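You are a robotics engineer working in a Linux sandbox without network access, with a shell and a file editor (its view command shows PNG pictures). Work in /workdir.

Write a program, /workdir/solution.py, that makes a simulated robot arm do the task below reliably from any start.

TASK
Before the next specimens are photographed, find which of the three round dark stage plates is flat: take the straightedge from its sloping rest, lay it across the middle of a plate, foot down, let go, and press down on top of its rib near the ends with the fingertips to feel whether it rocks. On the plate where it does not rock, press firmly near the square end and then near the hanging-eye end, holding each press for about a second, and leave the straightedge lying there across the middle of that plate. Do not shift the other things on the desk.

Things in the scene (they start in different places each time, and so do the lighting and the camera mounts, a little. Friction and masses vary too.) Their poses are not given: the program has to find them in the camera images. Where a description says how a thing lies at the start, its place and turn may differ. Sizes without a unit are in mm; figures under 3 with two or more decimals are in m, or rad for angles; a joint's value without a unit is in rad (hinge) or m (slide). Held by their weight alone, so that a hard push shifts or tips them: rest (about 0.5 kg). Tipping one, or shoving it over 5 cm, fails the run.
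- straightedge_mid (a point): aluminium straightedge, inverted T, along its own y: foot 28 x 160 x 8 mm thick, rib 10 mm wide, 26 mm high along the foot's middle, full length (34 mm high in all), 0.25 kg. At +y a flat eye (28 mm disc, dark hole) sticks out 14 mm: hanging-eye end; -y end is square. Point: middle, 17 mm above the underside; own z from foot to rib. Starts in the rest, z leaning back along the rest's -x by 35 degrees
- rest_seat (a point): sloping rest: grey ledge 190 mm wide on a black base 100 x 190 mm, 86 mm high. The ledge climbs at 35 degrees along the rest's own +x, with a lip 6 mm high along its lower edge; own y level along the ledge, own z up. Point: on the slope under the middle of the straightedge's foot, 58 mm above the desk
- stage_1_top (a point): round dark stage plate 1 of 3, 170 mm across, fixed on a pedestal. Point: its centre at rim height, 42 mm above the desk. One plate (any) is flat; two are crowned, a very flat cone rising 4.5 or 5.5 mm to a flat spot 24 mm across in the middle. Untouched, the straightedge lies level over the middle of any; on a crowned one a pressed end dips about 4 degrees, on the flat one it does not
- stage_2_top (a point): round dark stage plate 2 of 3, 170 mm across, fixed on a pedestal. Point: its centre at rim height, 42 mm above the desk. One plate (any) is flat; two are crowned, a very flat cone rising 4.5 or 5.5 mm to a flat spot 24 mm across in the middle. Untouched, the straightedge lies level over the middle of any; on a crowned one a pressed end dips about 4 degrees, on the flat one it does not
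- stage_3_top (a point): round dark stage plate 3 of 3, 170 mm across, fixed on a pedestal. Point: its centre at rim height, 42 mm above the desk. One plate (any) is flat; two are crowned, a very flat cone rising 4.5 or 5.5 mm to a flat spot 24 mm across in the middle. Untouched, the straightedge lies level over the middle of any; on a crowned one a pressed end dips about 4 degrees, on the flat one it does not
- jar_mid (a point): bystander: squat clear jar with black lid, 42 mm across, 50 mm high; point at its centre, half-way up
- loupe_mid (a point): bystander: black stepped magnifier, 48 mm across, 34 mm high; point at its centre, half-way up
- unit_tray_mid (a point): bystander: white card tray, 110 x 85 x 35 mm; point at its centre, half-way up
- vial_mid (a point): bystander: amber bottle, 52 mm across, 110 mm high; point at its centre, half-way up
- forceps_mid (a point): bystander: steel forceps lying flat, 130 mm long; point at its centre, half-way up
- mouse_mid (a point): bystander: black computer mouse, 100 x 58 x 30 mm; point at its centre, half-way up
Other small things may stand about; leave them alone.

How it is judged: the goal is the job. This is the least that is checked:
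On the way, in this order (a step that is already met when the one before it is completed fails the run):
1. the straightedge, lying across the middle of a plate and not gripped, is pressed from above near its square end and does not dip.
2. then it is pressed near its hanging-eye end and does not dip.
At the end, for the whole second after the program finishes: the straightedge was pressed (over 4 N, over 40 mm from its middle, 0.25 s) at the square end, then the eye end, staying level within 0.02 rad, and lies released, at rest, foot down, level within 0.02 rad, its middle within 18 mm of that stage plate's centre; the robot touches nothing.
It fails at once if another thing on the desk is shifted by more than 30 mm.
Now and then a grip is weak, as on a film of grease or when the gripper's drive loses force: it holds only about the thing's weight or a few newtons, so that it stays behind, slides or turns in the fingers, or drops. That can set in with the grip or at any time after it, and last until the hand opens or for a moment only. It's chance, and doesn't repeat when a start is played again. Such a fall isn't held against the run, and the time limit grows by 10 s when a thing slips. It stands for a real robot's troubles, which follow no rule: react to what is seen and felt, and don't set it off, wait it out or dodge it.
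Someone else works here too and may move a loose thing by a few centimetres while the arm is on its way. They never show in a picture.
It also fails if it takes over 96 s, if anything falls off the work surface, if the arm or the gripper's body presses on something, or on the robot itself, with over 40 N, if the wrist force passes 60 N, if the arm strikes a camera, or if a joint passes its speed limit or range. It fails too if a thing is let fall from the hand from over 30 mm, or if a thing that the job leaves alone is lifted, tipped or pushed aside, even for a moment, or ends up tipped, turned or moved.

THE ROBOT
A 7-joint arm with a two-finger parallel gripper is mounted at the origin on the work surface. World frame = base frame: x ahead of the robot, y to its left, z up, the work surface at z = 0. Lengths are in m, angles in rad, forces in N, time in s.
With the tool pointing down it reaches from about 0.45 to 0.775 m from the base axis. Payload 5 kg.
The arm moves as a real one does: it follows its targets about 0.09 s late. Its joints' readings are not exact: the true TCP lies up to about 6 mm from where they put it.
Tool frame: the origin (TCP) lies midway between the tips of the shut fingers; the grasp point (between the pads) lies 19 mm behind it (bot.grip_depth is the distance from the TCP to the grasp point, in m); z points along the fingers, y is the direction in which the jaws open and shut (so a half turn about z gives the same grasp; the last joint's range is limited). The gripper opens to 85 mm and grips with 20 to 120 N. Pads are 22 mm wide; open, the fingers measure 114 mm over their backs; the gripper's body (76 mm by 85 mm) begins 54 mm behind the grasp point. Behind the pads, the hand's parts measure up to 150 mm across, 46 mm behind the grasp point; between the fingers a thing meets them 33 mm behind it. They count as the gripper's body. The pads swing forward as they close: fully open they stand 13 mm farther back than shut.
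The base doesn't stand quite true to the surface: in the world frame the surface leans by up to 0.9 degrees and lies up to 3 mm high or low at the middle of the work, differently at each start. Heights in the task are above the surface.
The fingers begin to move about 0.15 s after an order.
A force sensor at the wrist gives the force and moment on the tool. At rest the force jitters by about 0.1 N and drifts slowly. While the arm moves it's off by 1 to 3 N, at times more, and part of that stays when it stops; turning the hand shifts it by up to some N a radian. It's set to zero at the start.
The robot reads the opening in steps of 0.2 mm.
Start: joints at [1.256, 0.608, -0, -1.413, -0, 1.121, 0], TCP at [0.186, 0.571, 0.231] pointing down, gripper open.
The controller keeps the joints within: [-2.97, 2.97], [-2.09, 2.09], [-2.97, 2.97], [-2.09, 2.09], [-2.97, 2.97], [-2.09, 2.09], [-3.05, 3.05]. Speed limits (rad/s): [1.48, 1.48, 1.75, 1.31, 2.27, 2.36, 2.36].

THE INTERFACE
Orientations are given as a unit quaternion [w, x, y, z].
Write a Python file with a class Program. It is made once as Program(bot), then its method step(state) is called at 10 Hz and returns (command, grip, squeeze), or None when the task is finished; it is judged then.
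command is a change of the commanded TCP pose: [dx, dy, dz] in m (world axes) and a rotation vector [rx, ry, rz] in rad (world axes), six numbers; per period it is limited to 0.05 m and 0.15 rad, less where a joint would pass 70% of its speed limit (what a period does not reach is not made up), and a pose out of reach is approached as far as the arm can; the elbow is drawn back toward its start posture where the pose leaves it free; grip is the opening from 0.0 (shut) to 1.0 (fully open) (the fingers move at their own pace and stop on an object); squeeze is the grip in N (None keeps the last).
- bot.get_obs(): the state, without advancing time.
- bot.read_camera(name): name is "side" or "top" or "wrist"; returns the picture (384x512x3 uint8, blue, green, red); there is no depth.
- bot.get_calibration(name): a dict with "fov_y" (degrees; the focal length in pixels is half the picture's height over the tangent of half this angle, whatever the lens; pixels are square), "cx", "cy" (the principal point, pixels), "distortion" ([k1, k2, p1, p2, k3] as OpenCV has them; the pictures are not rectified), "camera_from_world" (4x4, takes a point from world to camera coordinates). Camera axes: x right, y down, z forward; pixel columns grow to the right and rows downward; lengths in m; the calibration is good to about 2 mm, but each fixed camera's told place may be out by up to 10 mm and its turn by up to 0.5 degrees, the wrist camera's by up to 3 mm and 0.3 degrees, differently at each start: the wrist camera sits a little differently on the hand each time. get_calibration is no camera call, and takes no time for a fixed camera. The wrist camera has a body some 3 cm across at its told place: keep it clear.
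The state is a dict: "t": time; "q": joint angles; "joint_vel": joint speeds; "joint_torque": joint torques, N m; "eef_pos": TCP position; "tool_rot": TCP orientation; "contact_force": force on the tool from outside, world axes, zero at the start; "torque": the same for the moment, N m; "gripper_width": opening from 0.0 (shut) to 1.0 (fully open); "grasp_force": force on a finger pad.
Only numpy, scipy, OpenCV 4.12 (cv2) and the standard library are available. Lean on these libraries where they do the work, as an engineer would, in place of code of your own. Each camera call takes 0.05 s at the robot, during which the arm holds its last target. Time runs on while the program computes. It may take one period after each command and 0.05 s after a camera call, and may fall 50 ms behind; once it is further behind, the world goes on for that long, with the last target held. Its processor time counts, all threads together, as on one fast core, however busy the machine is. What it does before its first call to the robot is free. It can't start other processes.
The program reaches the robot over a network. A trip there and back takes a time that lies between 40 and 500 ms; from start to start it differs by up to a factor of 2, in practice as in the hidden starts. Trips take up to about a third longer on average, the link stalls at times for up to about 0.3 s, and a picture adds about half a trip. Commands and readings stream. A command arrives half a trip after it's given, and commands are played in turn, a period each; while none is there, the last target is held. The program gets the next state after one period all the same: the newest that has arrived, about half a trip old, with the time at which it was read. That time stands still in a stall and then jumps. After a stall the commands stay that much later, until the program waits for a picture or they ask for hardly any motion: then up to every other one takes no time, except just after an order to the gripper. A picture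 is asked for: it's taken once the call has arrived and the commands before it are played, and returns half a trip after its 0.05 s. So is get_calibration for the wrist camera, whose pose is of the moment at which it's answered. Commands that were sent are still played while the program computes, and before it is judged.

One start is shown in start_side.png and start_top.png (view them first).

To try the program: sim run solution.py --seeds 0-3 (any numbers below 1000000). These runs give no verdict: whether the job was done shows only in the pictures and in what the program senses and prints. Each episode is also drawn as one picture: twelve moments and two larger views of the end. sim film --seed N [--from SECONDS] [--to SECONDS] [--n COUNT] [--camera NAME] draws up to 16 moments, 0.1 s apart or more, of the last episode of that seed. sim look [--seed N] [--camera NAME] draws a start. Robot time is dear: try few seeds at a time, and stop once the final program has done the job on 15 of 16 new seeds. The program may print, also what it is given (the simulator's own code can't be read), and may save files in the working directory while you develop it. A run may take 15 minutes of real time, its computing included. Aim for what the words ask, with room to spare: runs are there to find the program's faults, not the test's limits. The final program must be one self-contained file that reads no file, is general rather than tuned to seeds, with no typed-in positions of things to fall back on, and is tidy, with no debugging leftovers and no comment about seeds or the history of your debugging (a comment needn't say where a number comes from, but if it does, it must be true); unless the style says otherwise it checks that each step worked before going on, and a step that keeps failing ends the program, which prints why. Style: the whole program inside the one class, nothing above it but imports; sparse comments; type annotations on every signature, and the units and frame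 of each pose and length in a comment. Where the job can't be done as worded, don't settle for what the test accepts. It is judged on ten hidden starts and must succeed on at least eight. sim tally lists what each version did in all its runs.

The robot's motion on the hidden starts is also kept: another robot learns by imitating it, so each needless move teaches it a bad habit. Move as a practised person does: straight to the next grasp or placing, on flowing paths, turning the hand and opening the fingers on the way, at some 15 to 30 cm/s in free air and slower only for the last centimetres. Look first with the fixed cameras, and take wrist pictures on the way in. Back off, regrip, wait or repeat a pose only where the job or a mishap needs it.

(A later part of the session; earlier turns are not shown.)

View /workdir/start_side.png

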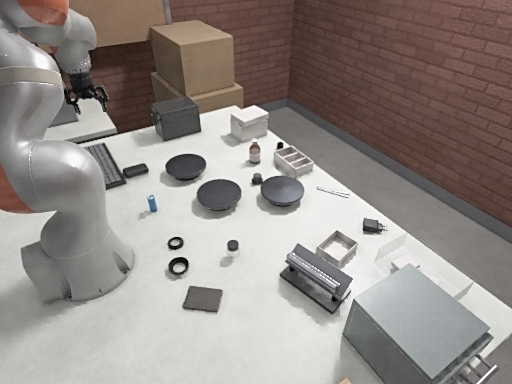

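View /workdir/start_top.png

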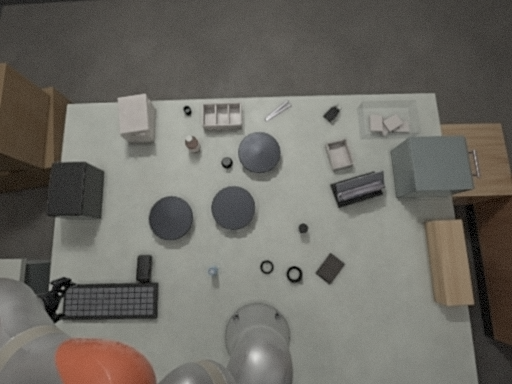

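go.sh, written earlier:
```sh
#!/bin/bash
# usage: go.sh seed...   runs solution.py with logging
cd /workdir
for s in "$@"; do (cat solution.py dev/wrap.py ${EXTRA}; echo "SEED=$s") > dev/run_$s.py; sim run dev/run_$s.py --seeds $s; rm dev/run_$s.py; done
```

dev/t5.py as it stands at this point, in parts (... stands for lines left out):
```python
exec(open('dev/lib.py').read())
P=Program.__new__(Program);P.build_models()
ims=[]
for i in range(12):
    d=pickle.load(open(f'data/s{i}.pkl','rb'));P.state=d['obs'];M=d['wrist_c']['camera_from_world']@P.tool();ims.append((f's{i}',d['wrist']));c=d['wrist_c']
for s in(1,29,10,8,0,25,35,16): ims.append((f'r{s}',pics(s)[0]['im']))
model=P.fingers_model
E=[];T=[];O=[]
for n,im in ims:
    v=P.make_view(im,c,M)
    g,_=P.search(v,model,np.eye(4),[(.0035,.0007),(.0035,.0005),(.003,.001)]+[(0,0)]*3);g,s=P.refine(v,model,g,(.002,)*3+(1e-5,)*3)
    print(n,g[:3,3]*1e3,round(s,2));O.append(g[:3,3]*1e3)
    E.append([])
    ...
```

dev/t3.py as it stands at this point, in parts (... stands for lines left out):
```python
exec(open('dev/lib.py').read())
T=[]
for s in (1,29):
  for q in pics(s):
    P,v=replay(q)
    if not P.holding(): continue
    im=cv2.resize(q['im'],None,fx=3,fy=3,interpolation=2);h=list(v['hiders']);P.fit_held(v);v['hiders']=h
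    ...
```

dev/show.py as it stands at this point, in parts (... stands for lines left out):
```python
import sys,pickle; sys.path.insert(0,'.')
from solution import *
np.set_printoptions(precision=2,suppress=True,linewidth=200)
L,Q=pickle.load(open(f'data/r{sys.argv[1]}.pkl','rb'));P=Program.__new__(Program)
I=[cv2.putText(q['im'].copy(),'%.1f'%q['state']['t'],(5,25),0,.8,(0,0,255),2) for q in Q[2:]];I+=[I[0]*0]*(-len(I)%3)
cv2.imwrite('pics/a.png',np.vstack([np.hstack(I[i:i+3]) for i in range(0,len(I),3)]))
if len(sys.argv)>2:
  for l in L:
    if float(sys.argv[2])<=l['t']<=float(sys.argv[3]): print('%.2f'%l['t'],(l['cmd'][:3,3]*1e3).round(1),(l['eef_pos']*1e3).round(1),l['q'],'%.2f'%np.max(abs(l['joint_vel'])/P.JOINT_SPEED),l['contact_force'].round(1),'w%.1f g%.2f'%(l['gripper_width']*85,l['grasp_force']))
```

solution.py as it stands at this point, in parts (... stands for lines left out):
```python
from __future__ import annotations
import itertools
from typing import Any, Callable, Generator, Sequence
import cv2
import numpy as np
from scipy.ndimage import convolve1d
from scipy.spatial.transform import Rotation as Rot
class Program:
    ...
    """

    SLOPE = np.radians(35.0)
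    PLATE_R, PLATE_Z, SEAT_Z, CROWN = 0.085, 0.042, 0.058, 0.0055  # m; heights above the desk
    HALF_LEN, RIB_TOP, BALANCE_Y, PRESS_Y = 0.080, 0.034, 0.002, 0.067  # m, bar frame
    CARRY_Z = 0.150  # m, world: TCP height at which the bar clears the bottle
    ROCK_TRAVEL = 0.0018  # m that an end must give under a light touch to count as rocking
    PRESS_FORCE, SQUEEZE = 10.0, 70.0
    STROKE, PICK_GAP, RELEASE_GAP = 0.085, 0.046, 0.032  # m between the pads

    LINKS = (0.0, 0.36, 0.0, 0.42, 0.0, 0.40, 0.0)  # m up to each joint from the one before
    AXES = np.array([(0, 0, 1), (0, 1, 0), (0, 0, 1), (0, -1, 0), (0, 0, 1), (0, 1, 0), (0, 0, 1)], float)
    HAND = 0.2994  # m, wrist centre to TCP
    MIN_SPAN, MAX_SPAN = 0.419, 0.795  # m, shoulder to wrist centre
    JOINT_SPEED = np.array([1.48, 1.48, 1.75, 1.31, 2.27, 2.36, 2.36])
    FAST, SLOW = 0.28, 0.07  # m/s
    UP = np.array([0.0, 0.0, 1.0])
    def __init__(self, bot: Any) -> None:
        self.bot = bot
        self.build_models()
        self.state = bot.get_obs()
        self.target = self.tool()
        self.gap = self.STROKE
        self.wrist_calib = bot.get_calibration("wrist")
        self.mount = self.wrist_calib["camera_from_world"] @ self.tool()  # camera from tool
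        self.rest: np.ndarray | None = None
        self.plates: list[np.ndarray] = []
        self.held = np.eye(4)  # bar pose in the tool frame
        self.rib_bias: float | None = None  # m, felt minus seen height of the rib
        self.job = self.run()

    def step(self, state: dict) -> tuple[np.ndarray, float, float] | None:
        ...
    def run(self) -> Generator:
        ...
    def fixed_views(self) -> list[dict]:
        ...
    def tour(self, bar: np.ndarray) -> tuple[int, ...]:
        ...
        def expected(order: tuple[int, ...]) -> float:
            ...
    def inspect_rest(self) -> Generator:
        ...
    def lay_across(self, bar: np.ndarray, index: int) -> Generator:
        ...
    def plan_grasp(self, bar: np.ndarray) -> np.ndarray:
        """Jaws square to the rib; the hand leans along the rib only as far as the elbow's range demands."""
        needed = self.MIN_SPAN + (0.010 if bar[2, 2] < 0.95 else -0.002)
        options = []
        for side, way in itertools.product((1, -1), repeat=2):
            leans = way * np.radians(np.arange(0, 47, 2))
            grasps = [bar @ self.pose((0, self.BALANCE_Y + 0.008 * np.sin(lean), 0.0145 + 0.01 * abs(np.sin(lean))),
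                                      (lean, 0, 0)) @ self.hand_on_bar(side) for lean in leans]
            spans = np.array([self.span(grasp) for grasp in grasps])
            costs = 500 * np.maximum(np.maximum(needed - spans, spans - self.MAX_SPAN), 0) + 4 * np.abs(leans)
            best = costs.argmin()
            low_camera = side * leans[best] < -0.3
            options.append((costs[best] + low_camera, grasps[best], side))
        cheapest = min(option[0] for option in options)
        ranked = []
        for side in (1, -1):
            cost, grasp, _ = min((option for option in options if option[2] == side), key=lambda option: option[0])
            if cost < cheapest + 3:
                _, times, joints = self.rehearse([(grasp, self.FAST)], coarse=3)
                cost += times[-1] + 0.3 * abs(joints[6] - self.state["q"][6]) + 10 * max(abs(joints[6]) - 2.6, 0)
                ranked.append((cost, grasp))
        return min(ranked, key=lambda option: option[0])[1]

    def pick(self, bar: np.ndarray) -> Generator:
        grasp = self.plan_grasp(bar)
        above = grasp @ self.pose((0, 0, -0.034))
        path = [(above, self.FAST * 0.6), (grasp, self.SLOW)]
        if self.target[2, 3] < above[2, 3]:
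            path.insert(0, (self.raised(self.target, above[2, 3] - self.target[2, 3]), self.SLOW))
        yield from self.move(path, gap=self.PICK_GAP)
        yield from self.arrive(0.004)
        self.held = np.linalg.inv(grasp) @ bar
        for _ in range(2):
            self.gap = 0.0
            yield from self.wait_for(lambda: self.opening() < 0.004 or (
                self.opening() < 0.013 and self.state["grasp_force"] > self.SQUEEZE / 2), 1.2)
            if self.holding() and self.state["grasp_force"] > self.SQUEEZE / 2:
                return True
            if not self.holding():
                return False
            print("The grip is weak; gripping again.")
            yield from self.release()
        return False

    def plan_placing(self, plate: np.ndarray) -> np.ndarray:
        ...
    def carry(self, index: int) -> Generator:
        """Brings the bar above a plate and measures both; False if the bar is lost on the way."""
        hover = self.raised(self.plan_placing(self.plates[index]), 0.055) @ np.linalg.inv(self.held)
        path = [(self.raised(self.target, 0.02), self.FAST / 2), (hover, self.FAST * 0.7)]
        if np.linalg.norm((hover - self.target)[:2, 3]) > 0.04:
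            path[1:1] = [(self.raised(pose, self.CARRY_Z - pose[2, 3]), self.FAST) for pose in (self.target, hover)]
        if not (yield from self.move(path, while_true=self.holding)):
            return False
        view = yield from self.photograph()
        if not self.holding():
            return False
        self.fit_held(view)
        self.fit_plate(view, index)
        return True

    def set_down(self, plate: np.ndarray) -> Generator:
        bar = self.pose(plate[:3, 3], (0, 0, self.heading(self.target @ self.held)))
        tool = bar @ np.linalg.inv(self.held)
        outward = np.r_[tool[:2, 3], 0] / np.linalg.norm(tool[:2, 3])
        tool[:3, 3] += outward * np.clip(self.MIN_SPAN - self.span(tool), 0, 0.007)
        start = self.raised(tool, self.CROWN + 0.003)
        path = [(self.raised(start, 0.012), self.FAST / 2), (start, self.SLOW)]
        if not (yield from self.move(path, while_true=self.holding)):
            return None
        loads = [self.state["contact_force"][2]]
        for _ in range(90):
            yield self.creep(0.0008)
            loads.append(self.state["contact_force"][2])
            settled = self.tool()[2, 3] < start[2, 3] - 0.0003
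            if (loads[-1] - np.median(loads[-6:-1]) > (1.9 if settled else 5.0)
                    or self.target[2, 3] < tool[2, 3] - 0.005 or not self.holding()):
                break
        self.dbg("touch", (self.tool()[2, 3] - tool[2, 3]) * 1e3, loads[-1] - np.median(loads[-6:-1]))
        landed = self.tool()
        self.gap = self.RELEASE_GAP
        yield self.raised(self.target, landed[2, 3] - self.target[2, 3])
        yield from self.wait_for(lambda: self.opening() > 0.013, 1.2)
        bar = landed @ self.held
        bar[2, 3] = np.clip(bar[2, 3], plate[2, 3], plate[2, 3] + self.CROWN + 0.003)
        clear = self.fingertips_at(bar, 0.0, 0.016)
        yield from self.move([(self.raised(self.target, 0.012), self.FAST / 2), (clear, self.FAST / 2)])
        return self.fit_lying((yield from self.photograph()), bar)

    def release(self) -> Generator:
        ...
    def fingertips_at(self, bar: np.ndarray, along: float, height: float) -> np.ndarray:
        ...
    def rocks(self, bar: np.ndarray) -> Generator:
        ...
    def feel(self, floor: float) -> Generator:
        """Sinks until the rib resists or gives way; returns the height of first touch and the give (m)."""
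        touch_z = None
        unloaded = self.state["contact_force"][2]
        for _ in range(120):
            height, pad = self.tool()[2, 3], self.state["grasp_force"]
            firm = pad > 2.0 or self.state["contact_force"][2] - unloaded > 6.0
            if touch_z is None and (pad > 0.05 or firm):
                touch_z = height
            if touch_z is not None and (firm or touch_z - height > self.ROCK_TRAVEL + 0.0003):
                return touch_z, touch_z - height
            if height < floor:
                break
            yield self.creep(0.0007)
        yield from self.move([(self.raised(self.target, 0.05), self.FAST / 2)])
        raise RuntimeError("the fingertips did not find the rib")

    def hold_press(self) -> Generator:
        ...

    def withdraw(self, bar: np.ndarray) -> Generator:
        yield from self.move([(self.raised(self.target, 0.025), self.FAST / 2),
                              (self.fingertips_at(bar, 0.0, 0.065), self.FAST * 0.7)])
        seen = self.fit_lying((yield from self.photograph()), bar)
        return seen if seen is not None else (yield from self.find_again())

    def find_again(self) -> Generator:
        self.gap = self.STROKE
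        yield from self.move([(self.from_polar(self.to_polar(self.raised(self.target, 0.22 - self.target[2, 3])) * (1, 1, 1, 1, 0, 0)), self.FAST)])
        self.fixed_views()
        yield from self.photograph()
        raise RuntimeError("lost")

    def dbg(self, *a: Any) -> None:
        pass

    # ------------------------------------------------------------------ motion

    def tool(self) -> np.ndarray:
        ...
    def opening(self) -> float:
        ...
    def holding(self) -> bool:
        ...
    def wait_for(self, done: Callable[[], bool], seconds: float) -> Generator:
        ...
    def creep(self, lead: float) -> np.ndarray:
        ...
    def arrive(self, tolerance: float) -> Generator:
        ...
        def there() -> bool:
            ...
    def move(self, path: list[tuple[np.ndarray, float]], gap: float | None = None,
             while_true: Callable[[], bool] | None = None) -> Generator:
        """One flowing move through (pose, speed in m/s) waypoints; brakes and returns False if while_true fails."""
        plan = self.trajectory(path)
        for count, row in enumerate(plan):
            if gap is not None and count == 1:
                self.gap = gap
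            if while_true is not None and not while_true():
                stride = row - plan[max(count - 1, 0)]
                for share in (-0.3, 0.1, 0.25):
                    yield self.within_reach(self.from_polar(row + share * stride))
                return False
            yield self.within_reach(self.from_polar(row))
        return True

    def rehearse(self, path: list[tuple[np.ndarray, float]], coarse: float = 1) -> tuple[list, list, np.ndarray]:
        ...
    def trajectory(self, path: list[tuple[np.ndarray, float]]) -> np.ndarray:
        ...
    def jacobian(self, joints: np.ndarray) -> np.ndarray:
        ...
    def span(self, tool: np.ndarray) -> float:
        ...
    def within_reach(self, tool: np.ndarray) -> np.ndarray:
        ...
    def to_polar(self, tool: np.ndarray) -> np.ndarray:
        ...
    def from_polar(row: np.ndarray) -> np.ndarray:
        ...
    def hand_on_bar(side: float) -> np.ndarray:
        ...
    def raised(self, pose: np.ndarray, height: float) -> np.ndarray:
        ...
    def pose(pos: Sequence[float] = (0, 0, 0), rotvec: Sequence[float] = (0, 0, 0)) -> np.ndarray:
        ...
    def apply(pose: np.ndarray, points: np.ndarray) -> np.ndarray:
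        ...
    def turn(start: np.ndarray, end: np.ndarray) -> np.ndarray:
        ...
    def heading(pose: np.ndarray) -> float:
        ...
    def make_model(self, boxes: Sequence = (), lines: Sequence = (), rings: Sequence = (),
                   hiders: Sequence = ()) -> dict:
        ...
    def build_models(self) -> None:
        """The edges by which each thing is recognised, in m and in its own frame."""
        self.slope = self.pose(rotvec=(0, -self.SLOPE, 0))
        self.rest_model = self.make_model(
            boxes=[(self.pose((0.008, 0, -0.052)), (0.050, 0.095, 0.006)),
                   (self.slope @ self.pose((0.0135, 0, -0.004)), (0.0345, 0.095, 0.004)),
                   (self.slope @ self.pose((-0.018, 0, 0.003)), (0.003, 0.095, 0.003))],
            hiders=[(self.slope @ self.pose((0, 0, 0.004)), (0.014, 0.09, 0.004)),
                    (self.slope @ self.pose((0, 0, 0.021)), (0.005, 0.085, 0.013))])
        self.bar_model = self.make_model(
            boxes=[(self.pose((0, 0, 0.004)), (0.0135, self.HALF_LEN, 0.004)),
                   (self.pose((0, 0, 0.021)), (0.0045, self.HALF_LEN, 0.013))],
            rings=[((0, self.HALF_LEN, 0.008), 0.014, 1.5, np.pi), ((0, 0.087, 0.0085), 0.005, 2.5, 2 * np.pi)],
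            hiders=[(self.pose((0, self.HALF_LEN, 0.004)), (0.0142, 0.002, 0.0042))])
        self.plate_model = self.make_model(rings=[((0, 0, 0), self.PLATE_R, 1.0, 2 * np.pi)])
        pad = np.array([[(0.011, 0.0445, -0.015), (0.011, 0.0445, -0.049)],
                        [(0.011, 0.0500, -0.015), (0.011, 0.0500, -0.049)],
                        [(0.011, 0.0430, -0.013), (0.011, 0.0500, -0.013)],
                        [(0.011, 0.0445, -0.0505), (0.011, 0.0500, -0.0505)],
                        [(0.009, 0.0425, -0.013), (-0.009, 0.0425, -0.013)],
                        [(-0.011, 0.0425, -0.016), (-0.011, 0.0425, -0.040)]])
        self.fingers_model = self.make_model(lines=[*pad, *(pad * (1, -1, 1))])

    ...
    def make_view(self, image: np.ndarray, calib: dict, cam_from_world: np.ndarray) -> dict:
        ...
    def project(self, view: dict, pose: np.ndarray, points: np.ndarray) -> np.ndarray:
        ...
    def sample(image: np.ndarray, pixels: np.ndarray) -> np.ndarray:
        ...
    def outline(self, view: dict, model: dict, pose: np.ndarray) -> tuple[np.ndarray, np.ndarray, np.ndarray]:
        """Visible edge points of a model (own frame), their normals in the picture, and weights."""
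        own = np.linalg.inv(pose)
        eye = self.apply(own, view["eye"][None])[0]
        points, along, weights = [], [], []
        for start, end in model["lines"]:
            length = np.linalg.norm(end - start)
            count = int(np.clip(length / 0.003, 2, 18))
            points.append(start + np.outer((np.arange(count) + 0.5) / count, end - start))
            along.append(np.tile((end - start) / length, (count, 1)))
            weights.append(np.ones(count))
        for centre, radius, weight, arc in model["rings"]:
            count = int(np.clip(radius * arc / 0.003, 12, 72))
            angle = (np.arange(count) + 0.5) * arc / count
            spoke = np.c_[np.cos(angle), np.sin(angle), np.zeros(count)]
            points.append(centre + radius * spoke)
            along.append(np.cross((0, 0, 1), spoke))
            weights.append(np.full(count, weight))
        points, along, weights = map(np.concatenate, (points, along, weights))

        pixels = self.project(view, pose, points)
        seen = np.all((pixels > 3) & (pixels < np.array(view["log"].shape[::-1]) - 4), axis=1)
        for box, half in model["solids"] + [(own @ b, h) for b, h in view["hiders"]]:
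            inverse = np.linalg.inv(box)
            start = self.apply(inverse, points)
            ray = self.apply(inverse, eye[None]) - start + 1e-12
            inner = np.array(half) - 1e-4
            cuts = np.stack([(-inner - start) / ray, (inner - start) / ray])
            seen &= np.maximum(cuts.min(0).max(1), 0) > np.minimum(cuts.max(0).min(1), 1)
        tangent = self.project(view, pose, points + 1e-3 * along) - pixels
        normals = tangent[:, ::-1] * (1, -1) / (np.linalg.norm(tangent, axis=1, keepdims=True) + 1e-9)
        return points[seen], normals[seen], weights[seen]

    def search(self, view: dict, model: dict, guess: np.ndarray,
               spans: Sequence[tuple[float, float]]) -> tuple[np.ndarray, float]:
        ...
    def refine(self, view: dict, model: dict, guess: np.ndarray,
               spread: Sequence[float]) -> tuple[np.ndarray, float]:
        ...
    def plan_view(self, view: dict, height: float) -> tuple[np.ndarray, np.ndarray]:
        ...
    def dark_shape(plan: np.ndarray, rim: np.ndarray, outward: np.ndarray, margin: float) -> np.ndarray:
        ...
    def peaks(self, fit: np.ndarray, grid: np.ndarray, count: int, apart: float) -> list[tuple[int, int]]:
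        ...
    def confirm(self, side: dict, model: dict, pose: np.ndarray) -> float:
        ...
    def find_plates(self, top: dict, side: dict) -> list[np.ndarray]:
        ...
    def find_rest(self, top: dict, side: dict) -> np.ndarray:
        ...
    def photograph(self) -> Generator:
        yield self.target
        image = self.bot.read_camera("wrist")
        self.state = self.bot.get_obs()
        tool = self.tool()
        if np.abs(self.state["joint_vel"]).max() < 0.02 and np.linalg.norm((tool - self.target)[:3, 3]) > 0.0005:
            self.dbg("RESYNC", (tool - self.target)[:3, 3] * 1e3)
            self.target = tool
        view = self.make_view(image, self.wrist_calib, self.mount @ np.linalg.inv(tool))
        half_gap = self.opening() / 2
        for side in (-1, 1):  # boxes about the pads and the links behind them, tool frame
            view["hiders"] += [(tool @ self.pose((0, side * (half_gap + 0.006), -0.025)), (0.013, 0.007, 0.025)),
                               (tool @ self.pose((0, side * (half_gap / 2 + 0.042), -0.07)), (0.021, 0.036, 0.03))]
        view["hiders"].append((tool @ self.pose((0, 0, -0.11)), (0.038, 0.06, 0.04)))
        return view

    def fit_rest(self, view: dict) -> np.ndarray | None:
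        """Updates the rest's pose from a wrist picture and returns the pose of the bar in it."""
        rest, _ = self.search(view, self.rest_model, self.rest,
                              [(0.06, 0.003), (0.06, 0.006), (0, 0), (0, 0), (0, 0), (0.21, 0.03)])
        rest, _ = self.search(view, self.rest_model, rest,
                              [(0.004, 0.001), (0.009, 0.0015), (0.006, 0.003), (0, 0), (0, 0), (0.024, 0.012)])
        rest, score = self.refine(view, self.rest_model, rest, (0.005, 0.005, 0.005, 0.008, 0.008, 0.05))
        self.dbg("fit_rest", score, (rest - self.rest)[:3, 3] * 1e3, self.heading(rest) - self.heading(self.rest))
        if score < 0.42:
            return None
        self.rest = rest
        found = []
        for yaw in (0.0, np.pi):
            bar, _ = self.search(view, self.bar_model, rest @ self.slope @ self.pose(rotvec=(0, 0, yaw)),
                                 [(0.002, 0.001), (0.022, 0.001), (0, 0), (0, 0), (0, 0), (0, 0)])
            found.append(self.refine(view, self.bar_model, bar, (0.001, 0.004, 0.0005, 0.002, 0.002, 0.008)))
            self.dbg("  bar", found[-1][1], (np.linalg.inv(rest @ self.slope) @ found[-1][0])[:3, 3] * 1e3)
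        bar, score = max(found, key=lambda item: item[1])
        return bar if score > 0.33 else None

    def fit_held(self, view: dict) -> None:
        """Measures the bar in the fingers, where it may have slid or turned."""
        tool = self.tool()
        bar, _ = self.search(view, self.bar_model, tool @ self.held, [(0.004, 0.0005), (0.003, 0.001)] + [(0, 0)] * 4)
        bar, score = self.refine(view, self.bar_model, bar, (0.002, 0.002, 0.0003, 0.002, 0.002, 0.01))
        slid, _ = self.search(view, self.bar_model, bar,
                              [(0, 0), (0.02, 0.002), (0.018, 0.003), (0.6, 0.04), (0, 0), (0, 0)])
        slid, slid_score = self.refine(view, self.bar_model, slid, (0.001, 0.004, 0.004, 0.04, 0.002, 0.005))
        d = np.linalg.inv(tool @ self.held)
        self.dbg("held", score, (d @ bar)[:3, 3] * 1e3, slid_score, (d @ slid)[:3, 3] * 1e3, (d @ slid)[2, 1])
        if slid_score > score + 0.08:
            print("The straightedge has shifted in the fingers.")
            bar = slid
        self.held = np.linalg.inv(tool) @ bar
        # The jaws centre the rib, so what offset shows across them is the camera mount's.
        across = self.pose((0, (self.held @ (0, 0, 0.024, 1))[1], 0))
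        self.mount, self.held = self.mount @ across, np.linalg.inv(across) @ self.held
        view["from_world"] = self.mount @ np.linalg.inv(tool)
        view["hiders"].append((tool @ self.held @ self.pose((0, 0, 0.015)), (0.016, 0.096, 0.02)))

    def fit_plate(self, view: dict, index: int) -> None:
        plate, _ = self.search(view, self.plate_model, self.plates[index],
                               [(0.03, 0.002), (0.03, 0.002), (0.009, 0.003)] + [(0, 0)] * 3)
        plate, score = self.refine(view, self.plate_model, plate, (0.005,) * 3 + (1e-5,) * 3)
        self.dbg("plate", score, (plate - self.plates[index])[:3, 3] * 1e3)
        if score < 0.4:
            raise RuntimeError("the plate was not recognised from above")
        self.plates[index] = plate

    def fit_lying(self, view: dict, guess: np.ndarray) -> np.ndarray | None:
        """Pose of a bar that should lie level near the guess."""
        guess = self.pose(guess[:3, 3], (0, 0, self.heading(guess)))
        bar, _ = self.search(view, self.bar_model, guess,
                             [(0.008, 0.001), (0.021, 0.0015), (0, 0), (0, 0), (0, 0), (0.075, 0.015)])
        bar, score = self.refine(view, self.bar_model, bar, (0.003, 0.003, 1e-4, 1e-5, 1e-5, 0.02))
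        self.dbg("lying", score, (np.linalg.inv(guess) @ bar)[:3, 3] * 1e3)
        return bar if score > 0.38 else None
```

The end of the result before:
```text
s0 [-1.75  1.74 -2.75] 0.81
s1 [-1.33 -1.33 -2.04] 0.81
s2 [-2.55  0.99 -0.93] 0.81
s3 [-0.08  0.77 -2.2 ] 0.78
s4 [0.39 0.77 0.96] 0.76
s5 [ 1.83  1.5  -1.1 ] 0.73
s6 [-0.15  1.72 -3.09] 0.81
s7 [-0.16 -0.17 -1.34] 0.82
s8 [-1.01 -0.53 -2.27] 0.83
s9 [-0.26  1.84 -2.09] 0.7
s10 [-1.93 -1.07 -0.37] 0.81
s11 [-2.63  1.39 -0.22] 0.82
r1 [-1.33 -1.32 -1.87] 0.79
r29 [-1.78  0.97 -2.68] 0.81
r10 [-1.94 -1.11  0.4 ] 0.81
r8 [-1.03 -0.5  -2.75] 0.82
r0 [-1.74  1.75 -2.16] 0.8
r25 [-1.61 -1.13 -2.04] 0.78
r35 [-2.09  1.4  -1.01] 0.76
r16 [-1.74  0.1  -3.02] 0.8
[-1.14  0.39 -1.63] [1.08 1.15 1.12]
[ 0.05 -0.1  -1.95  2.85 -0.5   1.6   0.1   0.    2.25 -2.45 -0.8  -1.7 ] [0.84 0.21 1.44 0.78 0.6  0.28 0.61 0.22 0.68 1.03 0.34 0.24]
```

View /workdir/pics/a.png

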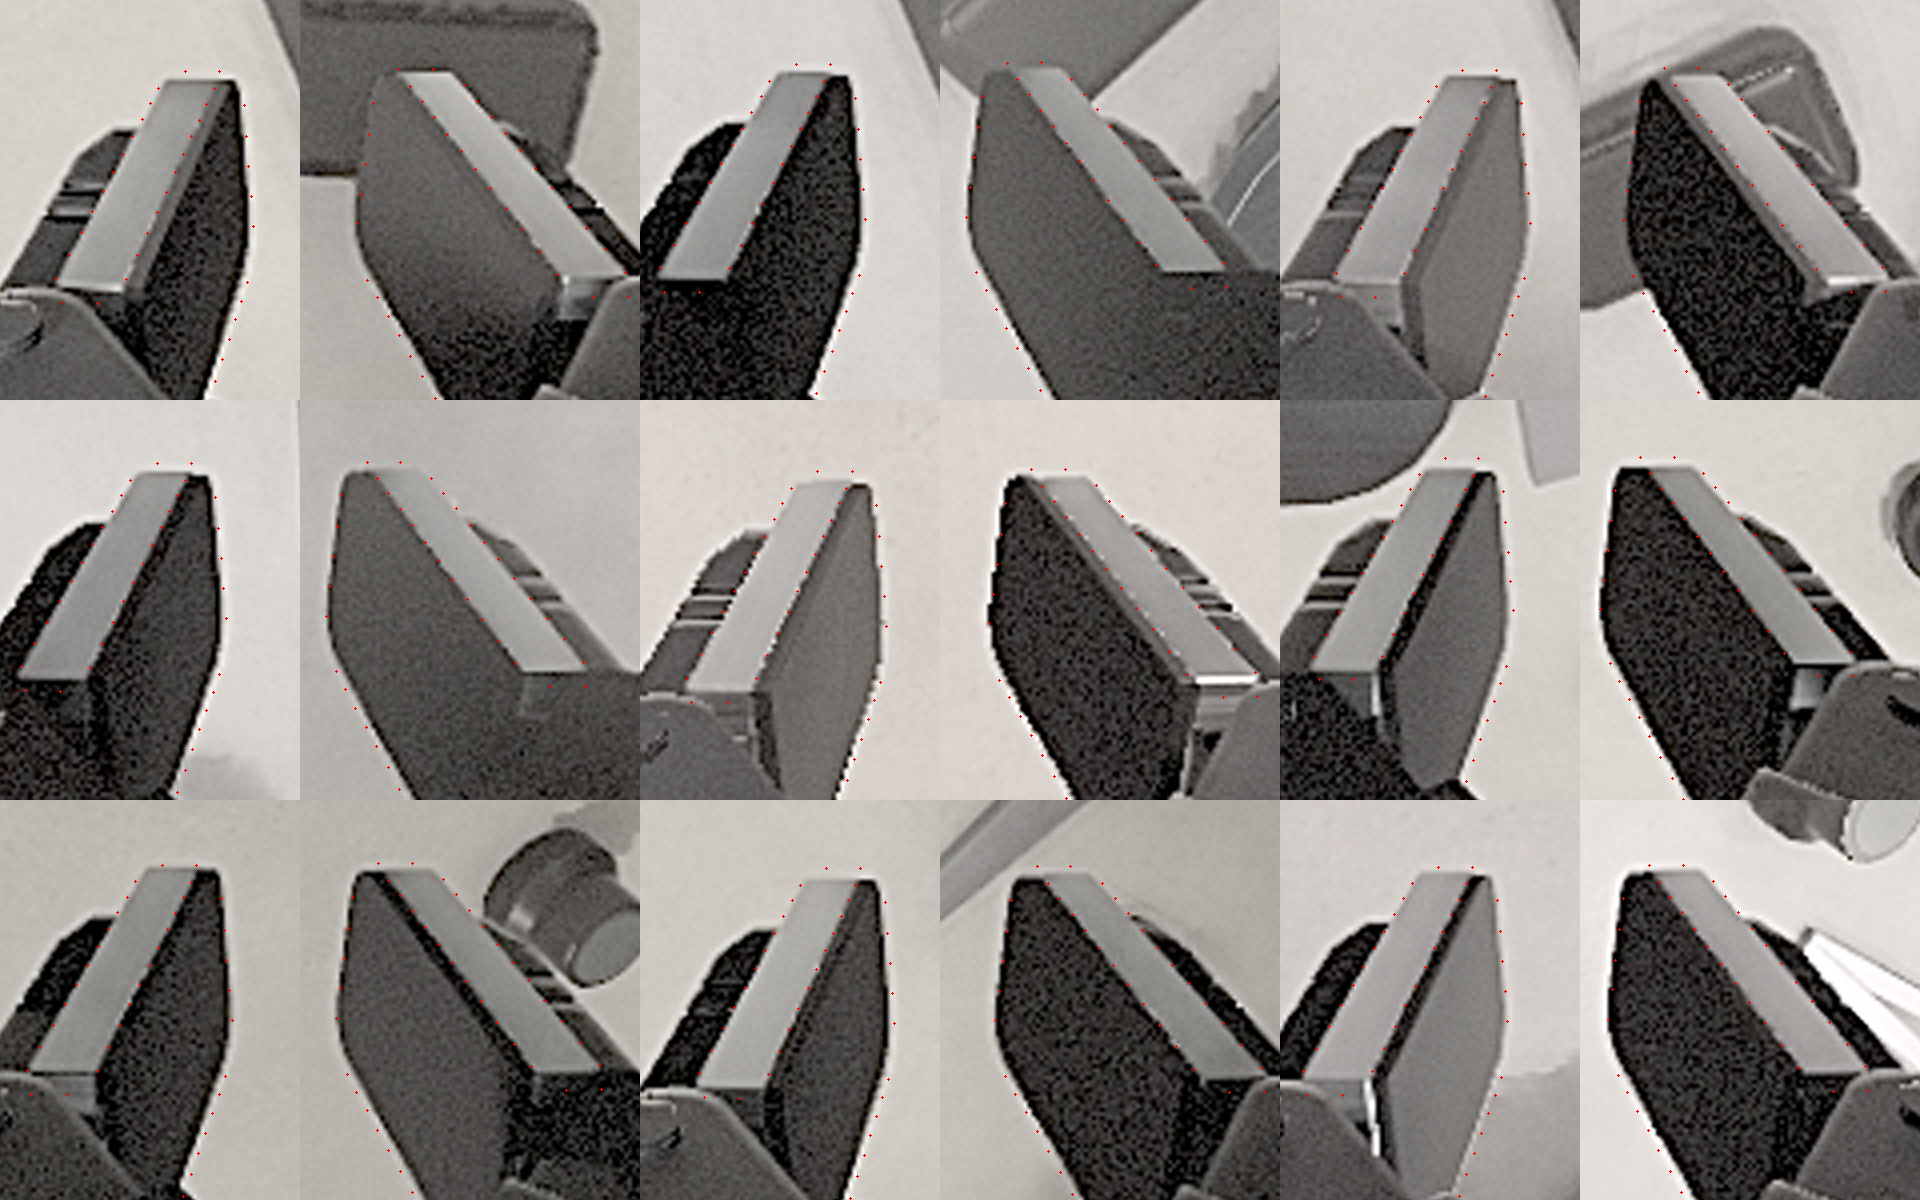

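```bash
cd /workdir; cat > dev/t6.py <<'E'
exec(open('dev/t5.py').read().split("model=P.fingers_model")[0])
pad=np.array(P.fingers_model['lines'][:6]);V=[P.make_view(im,c,M) for n,im in ims];ax=[1,1,2,2,1,1]
for it in range(8):
    model=P.make_model(lines=[*pad,*(pad*(1,-1,1))]);O=[];E=[];S=[]
    for v in V:
        g,_=P.search(v,model,np.eye(4),[(.0035,.0007),(.0035,.0005),(.003,.001)]+[(0,0)]*3);g,s=P.refine(v,model,g,(.002,)*3+(1e-5,)*3);O.append(g[:3,3]);S.append(s);e=[]
        for k,ln in enumerate(model['lines']):
            X=np.linspace(ln[0],ln[1],12);u=P.project(v,g,X);d=u[-1]-u[0];nn=np.array([d[1],-d[0]])/np.linalg.norm(d)
            o=np.arange(-.002,.002,.00005) if ax[k%6]==1 else np.arange(-.003,.003,.0001);dv=np.eye(3)[ax[k%6]]*((1,-1,1) if k>5 else 1)
            pr=np.abs((P.sample(v['grad'],P.project(v,g,X[:,None]+o[:,None]*dv))@nn).mean(0));e.append(o[pr.argmax()])
        E+=[e[:6],e[6:]]
    O=np.array(O);m=O.mean(0)*(1,0,1)
    for k in range(6): pad[k,:,ax[k]]+=np.median(E,0)[k]
    pad+=m;print(m*1e3,np.median(E,0)*1e3,np.mean(S),O.std(0)*1e3)
print(pad.round(4).tolist());print(O[[1,10,8,0]]*1e3,O[12:]*1e3)
E
python3 dev/t6.py
```

```text
[-1.14  0.   -1.63] [-0.03 -0.   -1.7   1.65  0.12  0.7 ] 0.7934673485609565 [1.08 1.15 1.12]
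[-0.04  0.    0.29] [-0.   -0.05 -0.2  -0.1   0.02  0.02] 0.8563138212452461 [1.07 1.15 1.26]
[0.02 0.   0.1 ] [-0.   -0.   -0.1  -0.1   0.05 -0.03] 0.8560097111748283 [1.07 1.14 1.26]
[0.   0.   0.11] [-0.   -0.   -0.1  -0.1   0.05 -0.  ] 0.8561392616172206 [1.07 1.14 1.27]
[-0.    0.    0.11] [ 0.02  0.05 -0.1  -0.15  0.05 -0.  ] 0.8563263840867149 [1.07 1.14 1.27]
[-0.04  0.    0.18] [ 0.02 -0.   -0.2  -0.15  0.05  0.05] 0.8556871519747 [1.07 1.14 1.26]
[-0.03  0.    0.19] [ 0.02 -0.   -0.1  -0.1   0.05 -0.  ] 0.8553146614061291 [1.08 1.14 1.26]
[-0.02  0.    0.15] [-0.   -0.   -0.1  -0.15  0.05 -0.  ] 0.8537866463250552 [1.08 1.15 1.26]
[[[0.0098, 0.0445, -0.0155], [0.0098, 0.0445, -0.0495]], [[0.0098, 0.05, -0.0155], [0.0098, 0.05, -0.0495]], [[0.0098, 0.043, -0.0161], [0.0098, 0.05, -0.0161]], [[0.0098, 0.0445, -0.0502], [0.0098, 0.05, -0.0502]], [[0.0078, 0.0429, -0.0135], [-0.0102, 0.0429, -0.0135]], [[-0.0122, 0.0432, -0.0165], [-0.0122, 0.0432, -0.0405]]]
[[-0.19 -1.32 -0.22]
 [-0.88 -1.14  1.87]
 [ 0.18 -0.5  -0.31]
 [-0.57  1.76 -0.69]] [[-0.19 -1.31 -0.22]
 [-0.74  1.02 -1.05]
 [-0.86 -1.17  1.87]
 [ 0.14 -0.5  -0.46]
 [-0.62  1.74 -0.64]
 [-0.38 -1.14 -0.03]
 [-0.98  1.35  2.19]
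 [-0.62  0.1  -1.48]]
```

```bash
cd /workdir; python3 - <<'E'
s=open('solution.py').read()
def rep(a,b):
    global s
    assert s.count(a)==1,a
    s=s.replace(a,b)
def cut(a,b,new):
    global s
    i=s.index(a);j=s.index(b,i) if b else len(s);s=s[:i]+new+s[j:]
cut("        pad = np.array([[(0.011","        self.fingers_model",'''        pad = np.array([[(9.8, 44.5, -16), (9.8, 44.5, -49)], [(9.8, 50.0, -16), (9.8, 50.0, -49)],
                        [(9.8, 43.0, -16.1), (9.8, 50.0, -16.1)], [(9.8, 44.5, -50.2), (9.8, 50.0, -50.2)],
                        [(7.8, 42.9, -13.5), (-10.2, 42.9, -13.5)], [(-12.2, 43.2, -17), (-12.2, 43.2, -40)]]) / 1000
''')
rep("            weights.append(np.ones(count))\n","            weights.append(np.full(count, 2.0 if length < 0.03 else 1.0))\n")
rep("PRESS_FORCE, SQUEEZE = 10.0, 70.0","PRESS_FORCE, SQUEEZE = 10.0, 50.0")
rep("self.creep(0.0008)","self.creep(0.0007)")
rep('''        view = self.make_view(image, self.wrist_calib, self.mount @ np.linalg.inv(tool))
''','''        view = self.make_view(image, self.wrist_calib, self.mount @ np.linalg.inv(tool))
        if self.opening() > self.STROKE - 0.0003:
            self.fit_mount(view, tool)
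''')
rep('''    def fit_rest(self''','''    def fit_mount(self, view: dict, tool: np.ndarray) -> None:
        """Corrects the wrist camera's place on the hand by where it sees the open pads."""
        seen, _ = self.search(view, self.fingers_model, tool,
                              [(0.0035, 0.0007), (0.0035, 0.0007), (0.003, 0.001)] + [(0, 0)] * 3)
        seen, score = self.refine(view, self.fingers_model, seen, (0.002,) * 3 + (1e-5,) * 3)
        self.dbg("mount", score, (np.linalg.inv(tool) @ seen)[:3, 3] * 1e3)
        if score > 0.55:
            view["from_world"] = view["from_world"] @ seen @ np.linalg.inv(tool)
            self.mount = view["from_world"] @ tool

    def fit_rest(self''')
cut("    def fit_held(","    def fit_plate(",'''    def fit_held(self, view: dict) -> bool:
        """Checks the bar in the fingers; if it has slid or turned, takes its new pose and returns True."""
        expected = self.tool() @ self.held
        bar, _ = self.search(view, self.bar_model, expected,
                             [(0.001, 0.0005), (0.002, 0.001), (0.002, 0.001), (0.015, 0.015), (0, 0), (0.008, 0.008)])
        bar, score = self.refine(view, self.bar_model, bar, (0.001, 0.001, 0.001, 0.01, 0.01, 0.01))
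        lower = expected @ self.pose(((np.linalg.inv(expected) @ bar)[0, 3], 0, -0.007))
        slid, _ = self.search(view, self.bar_model, lower,
                              [(0, 0), (0.021, 0.0015), (0.009, 0.003), (0.6, 0.04), (0, 0), (0, 0)])
        slid, slid_score = self.refine(view, self.bar_model, slid, (0.001, 0.003, 0.002, 0.04, 0.01, 0.01))
        d = np.linalg.inv(expected)
        self.dbg("held", score, (d @ bar)[:3, 3] * 1e3, slid_score, (d @ slid)[:3, 3] * 1e3, (d @ slid)[2, 1])
        shifted = slid_score > score + 0.07
        if shifted:
            print("The straightedge has shifted in the fingers.")
            self.held = np.linalg.inv(self.tool()) @ slid
        view["hiders"].append((self.tool() @ self.held @ self.pose((0, 0, 0.015)), (0.016, 0.096, 0.02)))
        return shifted

''')
cut("    def fit_lying(",None,'''    def fit_lying(self, view: dict, guess: np.ndarray) -> np.ndarray | None:
        """Pose of a bar that should lie level at the guess; another pose must fit clearly better to win."""
        guess = self.pose(guess[:3, 3], (0, 0, self.heading(guess)))
        found = []
        for reach, handicap in ((0.15, 0.0), (1.0, 0.06)):
            spans = [(0.01 * reach, 0.001), (0.021 * reach, 0.001), (0, 0), (0, 0), (0, 0), (0.075 * reach, 0.015)]
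            bar, _ = self.search(view, self.bar_model, guess, spans)
            bar, score = self.refine(view, self.bar_model, bar, (0.002, 0.001, 1e-4, 1e-5, 1e-5, 0.02))
            found.append((bar, score - handicap))
            self.dbg("lying", score, (np.linalg.inv(guess) @ bar)[:3, 3] * 1e3)
        bar, score = max(found, key=lambda item: item[1])
        return bar if score > 0.45 else None
''')
rep('''        self.fit_held(view)
''','''        self.unsure = self.fit_held(view) or self.unsure
''')
rep('''        self.rib_bias: float''','''        self.unsure = False  # whether the bar's depth in the fingers is known only roughly
        self.rib_bias: float''')
rep('''        start = self.raised(tool, self.CROWN + 0.003)
''','''        doubt = 0.008 if self.unsure else 0.002
        start = self.raised(tool, self.CROWN + doubt)
''')
rep("for _ in range(90):","for _ in range(130):")
rep('''            if (loads[-1] - np.median(loads[-6:-1]) > (1.9 if settled else 5.0)
                    or self.target[2, 3] < tool[2, 3] - 0.005 or not self.holding()):
''','''            if ((settled and loads[-1] - np.median(loads[-6:-1]) > 1.9) or loads[-1] - hanging > 6.0
                    or self.target[2, 3] < tool[2, 3] - 0.003 - doubt or not self.holding()):
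''')
rep('''        path = [(self.raised(start, 0.012), self.FAST / 2), (start, self.SLOW)]
''','''        hanging = self.state["contact_force"][2]
        path = [(self.raised(start, 0.012), self.FAST / 2), (start, self.SLOW)]
''')
rep('''        bar[2, 3] = np.clip(bar[2, 3], plate[2, 3], plate[2, 3] + self.CROWN + 0.003)
''','''        bar[2, 3] = np.clip(bar[2, 3], plate[2, 3] - 0.001, plate[2, 3] + self.CROWN + 0.002)
        if self.unsure:
            bar[2, 3], self.rib_bias, self.unsure = plate[2, 3] + self.CROWN, None, False
''')
rep('''            grasps = [bar @ self.pose((0, self.BALANCE_Y''','''            grasps = [bar @ self.pose((uphill, self.BALANCE_Y''')
rep('''        needed = self.MIN_SPAN + (''','''        uphill = 0.002 * bar[2, 0]  # so that the jaws nudge the bar away from the rest's lip, not into it
        needed = self.MIN_SPAN + (''')
rep('''        self.held = np.linalg.inv(grasp) @ bar
''','''        self.held = np.linalg.inv(grasp) @ bar
        self.held[1, 3] = 0.0
''')
cut("    def find_again(","    def dbg(",'''    def find_again(self) -> Generator:
        spot = self.last_held if self.last_held is not None else self.target
        view_pose = self.to_polar(self.raised(spot, 0.18 - spot[2, 3])) * (1, 1, 1, 1, 0, 0)
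        yield from self.move([(self.raised(self.target, 0.02), self.FAST / 2), (self.from_polar(view_pose), self.FAST)], gap=self.STROKE)
        yield from self.photograph()
        raise RuntimeError("lost")

''')
rep('''                stride = row''','''                self.last_held = self.tool()
                stride = row''')
rep('''        self.unsure = False  #''','''        self.last_held = None
        self.unsure = False  #''')
open('solution.py','w').write(s)
E
cat > dev/drop.py <<'E'
_Q=Program
class Program(_Q):
    dropped=0;n=None
    def carry(s,i):
        if s.dropped==0:
            s.n=0;s.when=int(len(s.trajectory([(s.raised(s.plan_placing(s.plates[i]),.1)@np.linalg.inv(s.held),.28)]))*[.55,.7,.85,1.0][SEED%4])+2
        return (yield from super().carry(i))
    def step(s,st):
        r=super().step(st)
        if r is not None and s.n is not None:
            s.n+=1
            if s.when<=s.n<s.when+2: s.dropped=1; return r[0],.22,r[2]
        return r
E
export EXTRA=dev/drop.py; (dev/go.sh 2 3 4 5 > /tmp/a.txt & dev/go.sh 6 7 9 12 > /tmp/b.txt & dev/go.sh 13 14 15 20 > /tmp/c.txt; wait); cat /tmp/[abc].txt | grep -v -e plates -e drawn -e '1 run' -e printed -e 'should be'; python3 - <<'E'
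exec(open('dev/lib.py').read())
I=[cv2.putText(pics(s)[-1]['im'].copy(),str(s),(5,25),0,.8,(0,0,255),2) for s in (2,3,4,5,6,7,9,12,13,14,15,20)]
cv2.imwrite('pics/a.png',np.vstack([np.hstack(I[i:i+3]) for i in range(0,len(I),3)]))
E
mkdir -p data/drops; for s in 2 3 4 5 6 7 9 12 13 14 15 20; do cp data/r$s.pkl data/drops/; done
```

View /workdir/pics/a.png

```text
seed 2: ran (9.04 s, 0.57 s of it while the program computed)
  peaks (forces smoothed over 0.04 s; joint_speed as a share of its limit): {'wrist_N': 4.54, 'joint_speed': 0.54}
      0.0 rest [0.59 0.38 0.47 0.32 0.21 0.3  0.27] [0.43 0.39 0.06] -0.3
      2.3 mount 0.839 [-1.31  1.03  0.41]
      2.3 fit_rest 0.793 [-6.3  -6.57  5.19] -0.03
      2.3   bar 0.719 [-0.02 -5.    0.04]
      2.3   bar 0.666 [-0.06 13.92 -0.02]
      7.7 mount 0.618 [-1.08 -2.79  4.3 ]
    Stopped: lost
seed 3: ran (10.0 s, 0.62 s of it while the program computed)
  peaks (forces smoothed over 0.04 s; joint_speed as a share of its limit): {'wrist_N': 9.11, 'joint_speed': 0.53}
      0.0 rest [0.58 0.41 0.28 0.4  0.35 0.22 0.46] [0.61 0.28 0.06] -0.09
      3.0 mount 0.853 [ 1.03  0.73 -0.96]
      3.0 fit_rest 0.702 [ 1.49  9.21 -1.41] -0.008
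      3.0   bar 0.718 [-0.91  2.62 -0.02]
      3.0   bar 0.62 [-1.08 13.54 -0.02]
      8.7 mount 0.591 [-0.73 -2.6   4.13]
    Stopped: lost
seed 4: ran (11.53 s, 0.52 s of it while the program computed)
  peaks (forces smoothed over 0.04 s; joint_speed as a share of its limit): {'wrist_N': 5.48, 'joint_speed': 0.55}
      0.0 rest [0.7  0.3  0.27 0.35 0.24 0.31 0.44] [ 0.44 -0.34  0.06] 0.139
      5.3 mount 0.858 [1.5  0.77 2.65]
      5.3 fit_rest 0.728 [ 6.78 -2.51  3.71] -0.006
      5.3   bar 0.816 [ 0.65 -1.26  0.26]
      5.3   bar 0.638 [ 0.66 -1.25  0.27]
     10.2 mount 0.63 [-0.75 -2.67  4.03]
    Stopped: lost
seed 5: ran (9.81 s, 0.92 s of it while the program computed)
  peaks (forces smoothed over 0.04 s; joint_speed as a share of its limit): {'wrist_N': 4.57, 'joint_speed': 0.52}
      0.0 rest [0.63 0.31 0.36 0.34 0.4  0.55 0.3 ] [0.65 0.23 0.06] -0.402
      3.6 mount 0.841 [2.88 1.28 1.65]
      3.6 fit_rest 0.715 [-2.51 -0.02  6.62] 0.006
      3.6   bar 0.698 [ 0.7   4.46 -0.04]
      3.6   bar 0.648 [ 0.77 14.13  0.02]
      8.5 mount 0.811 [0.01 0.01 0.01]
    Stopped: lost
seed 6: ran (9.47 s, 0.58 s of it while the program computed)
  peaks (forces smoothed over 0.04 s; joint_speed as a share of its limit): {'wrist_N': 4.12, 'joint_speed': 0.56}
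      0.0 rest [0.68 0.33 0.29 0.43 0.32 0.32 0.36] [0.49 0.44 0.06] 0.225
      2.5 mount 0.887 [ 0.87  1.59 -1.81]
      2.5 fit_rest 0.699 [ 2.51 -1.5   6.4 ] -0.003
      2.5   bar 0.795 [ 0.78 -5.75  0.04]
      2.5   bar 0.684 [0.82 4.53 0.08]
      8.1 mount 0.595 [-0.67  2.96  2.92]
    Stopped: lost
seed 7: ran (12.47 s, 0.52 s of it while the program computed)
  peaks (forces smoothed over 0.04 s; joint_speed as a share of its limit): {'wrist_N': 21.32, 'joint_speed': 0.55}
      0.0 rest [0.68 0.27 0.42 0.38 0.25 0.35 0.29] [ 0.47 -0.29  0.06] 0.08
      5.0 mount 0.845 [ 1.03 -0.12 -0.67]
      5.0 fit_rest 0.788 [-1.88 -1.74 -3.27] -0.007
      5.0   bar 0.804 [-0.46  1.44 -0.14]
      5.0   bar 0.621 [-0.51  1.35 -0.22]
     11.1 mount 0.663 [-0.97  2.82  3.99]
    Stopped: lost
seed 9: ran (9.71 s, 0.85 s of it while the program computed)
  peaks (forces smoothed over 0.04 s; joint_speed as a share of its limit): {'wrist_N': 5.27, 'joint_speed': 0.55}
      0.0 rest [0.64 0.45 0.37 0.36 0.28 0.19 0.28] [0.59 0.33 0.06] 0.175
      3.3 mount 0.818 [ 0.86  1.87 -0.73]
      3.3 fit_rest 0.73 [-9.66 -6.91  0.88] 0.008
      3.3   bar 0.664 [ 0.88  5.62 -0.01]
      3.3   bar 0.631 [ 0.88 15.4  -0.02]
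      8.4 mount 0.757 [ 0.01 -0.02  0.45]
    Stopped: lost
seed 12: ran (12.16 s, 0.5 s of it while the program computed)
  peaks (forces smoothed over 0.04 s; joint_speed as a share of its limit): {'wrist_N': 6.89, 'joint_speed': 0.66}
      0.0 rest [0.69 0.3  0.3  0.42 0.18 0.14 0.32] [ 0.51 -0.31  0.06] -0.124
      5.1 mount 0.826 [ 1.93  0.48 -1.53]
      5.1 fit_rest 0.767 [  0.8  -10.74   3.2 ] 0.007
      5.1   bar 0.737 [-0.85 -1.25 -0.15]
      5.1   bar 0.606 [-0.8  -1.44 -0.12]
     10.8 mount 0.832 [-0.06 -0.06 -0.01]
    Stopped: lost
seed 13: ran (12.06 s, 0.88 s of it while the program computed)
  peaks (forces smoothed over 0.04 s; joint_speed as a share of its limit): {'wrist_N': 6.15, 'joint_speed': 0.58}
      0.0 rest [0.68 0.34 0.36 0.51 0.29 0.45 0.39] [ 0.44 -0.2   0.06] -0.318
      4.7 mount 0.795 [ 0.86  2.13 -1.23]
      4.7 fit_rest 0.731 [-12.23  -8.09   3.26] -0.005
      4.7   bar 0.574 [ 0.38  6.34 -0.27]
      4.7   bar 0.491 [ 0.39  6.31 -0.19]
     10.7 mount 0.804 [-0.03 -0.01  0.06]
    Stopped: lost
seed 14: ran (11.47 s, 0.57 s of it while the program computed)
  peaks (forces smoothed over 0.04 s; joint_speed as a share of its limit): {'wrist_N': 12.5, 'joint_speed': 0.51}
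      0.0 rest [0.7  0.33 0.31 0.32 0.22 0.22 0.33] [ 0.47 -0.22  0.06] 0.699
      4.7 mount 0.851 [-0.44  1.39 -0.35]
      4.7 fit_rest 0.769 [-1.66 -9.24  0.51] -0.006
      4.7   bar 0.621 [-0.77 -4.14 -0.27]
      4.7   bar 0.466 [-0.76 -3.97 -0.28]
     10.2 mount 0.592 [-0.79 -2.69  3.67]
    Stopped: lost
seed 15: ran (12.82 s, 0.72 s of it while the program computed)
  peaks (forces smoothed over 0.04 s; joint_speed as a share of its limit): {'wrist_N': 5.32, 'joint_speed': 0.62}
      0.0 rest [0.71 0.34 0.29 0.27 0.29 0.22 0.18] [ 0.56 -0.33  0.06] -0.383
      5.3 mount 0.839 [ 1.46 -2.03 -1.33]
      5.3 fit_rest 0.789 [-1.27 -5.55 -4.42] -0.002
      5.3   bar 0.643 [ 0.91 -3.08  0.17]
      5.3   bar 0.521 [ 0.95 -2.91  0.13]
     11.5 mount 0.491 [0.17 3.52 2.29]
    Stopped: lost
seed 20: ran (10.09 s, 0.89 s of it while the program computed)
  peaks (forces smoothed over 0.04 s; joint_speed as a share of its limit): {'wrist_N': 4.21, 'joint_speed': 0.53}
      0.0 rest [0.69 0.22 0.29 0.52 0.29 0.36 0.33] [0.5  0.23 0.06] 0.31
      2.9 mount 0.853 [ 1.17  0.78 -0.97]
      2.9 fit_rest 0.612 [-0.59  4.84 -2.54] 0.0
      2.9   bar 0.718 [0.91 5.28 0.59]
      2.9   bar 0.624 [ 0.89 16.95  0.36]
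      8.8 mount 0.839 [ 0.    0.06 -0.02]
    Stopped: lost
```

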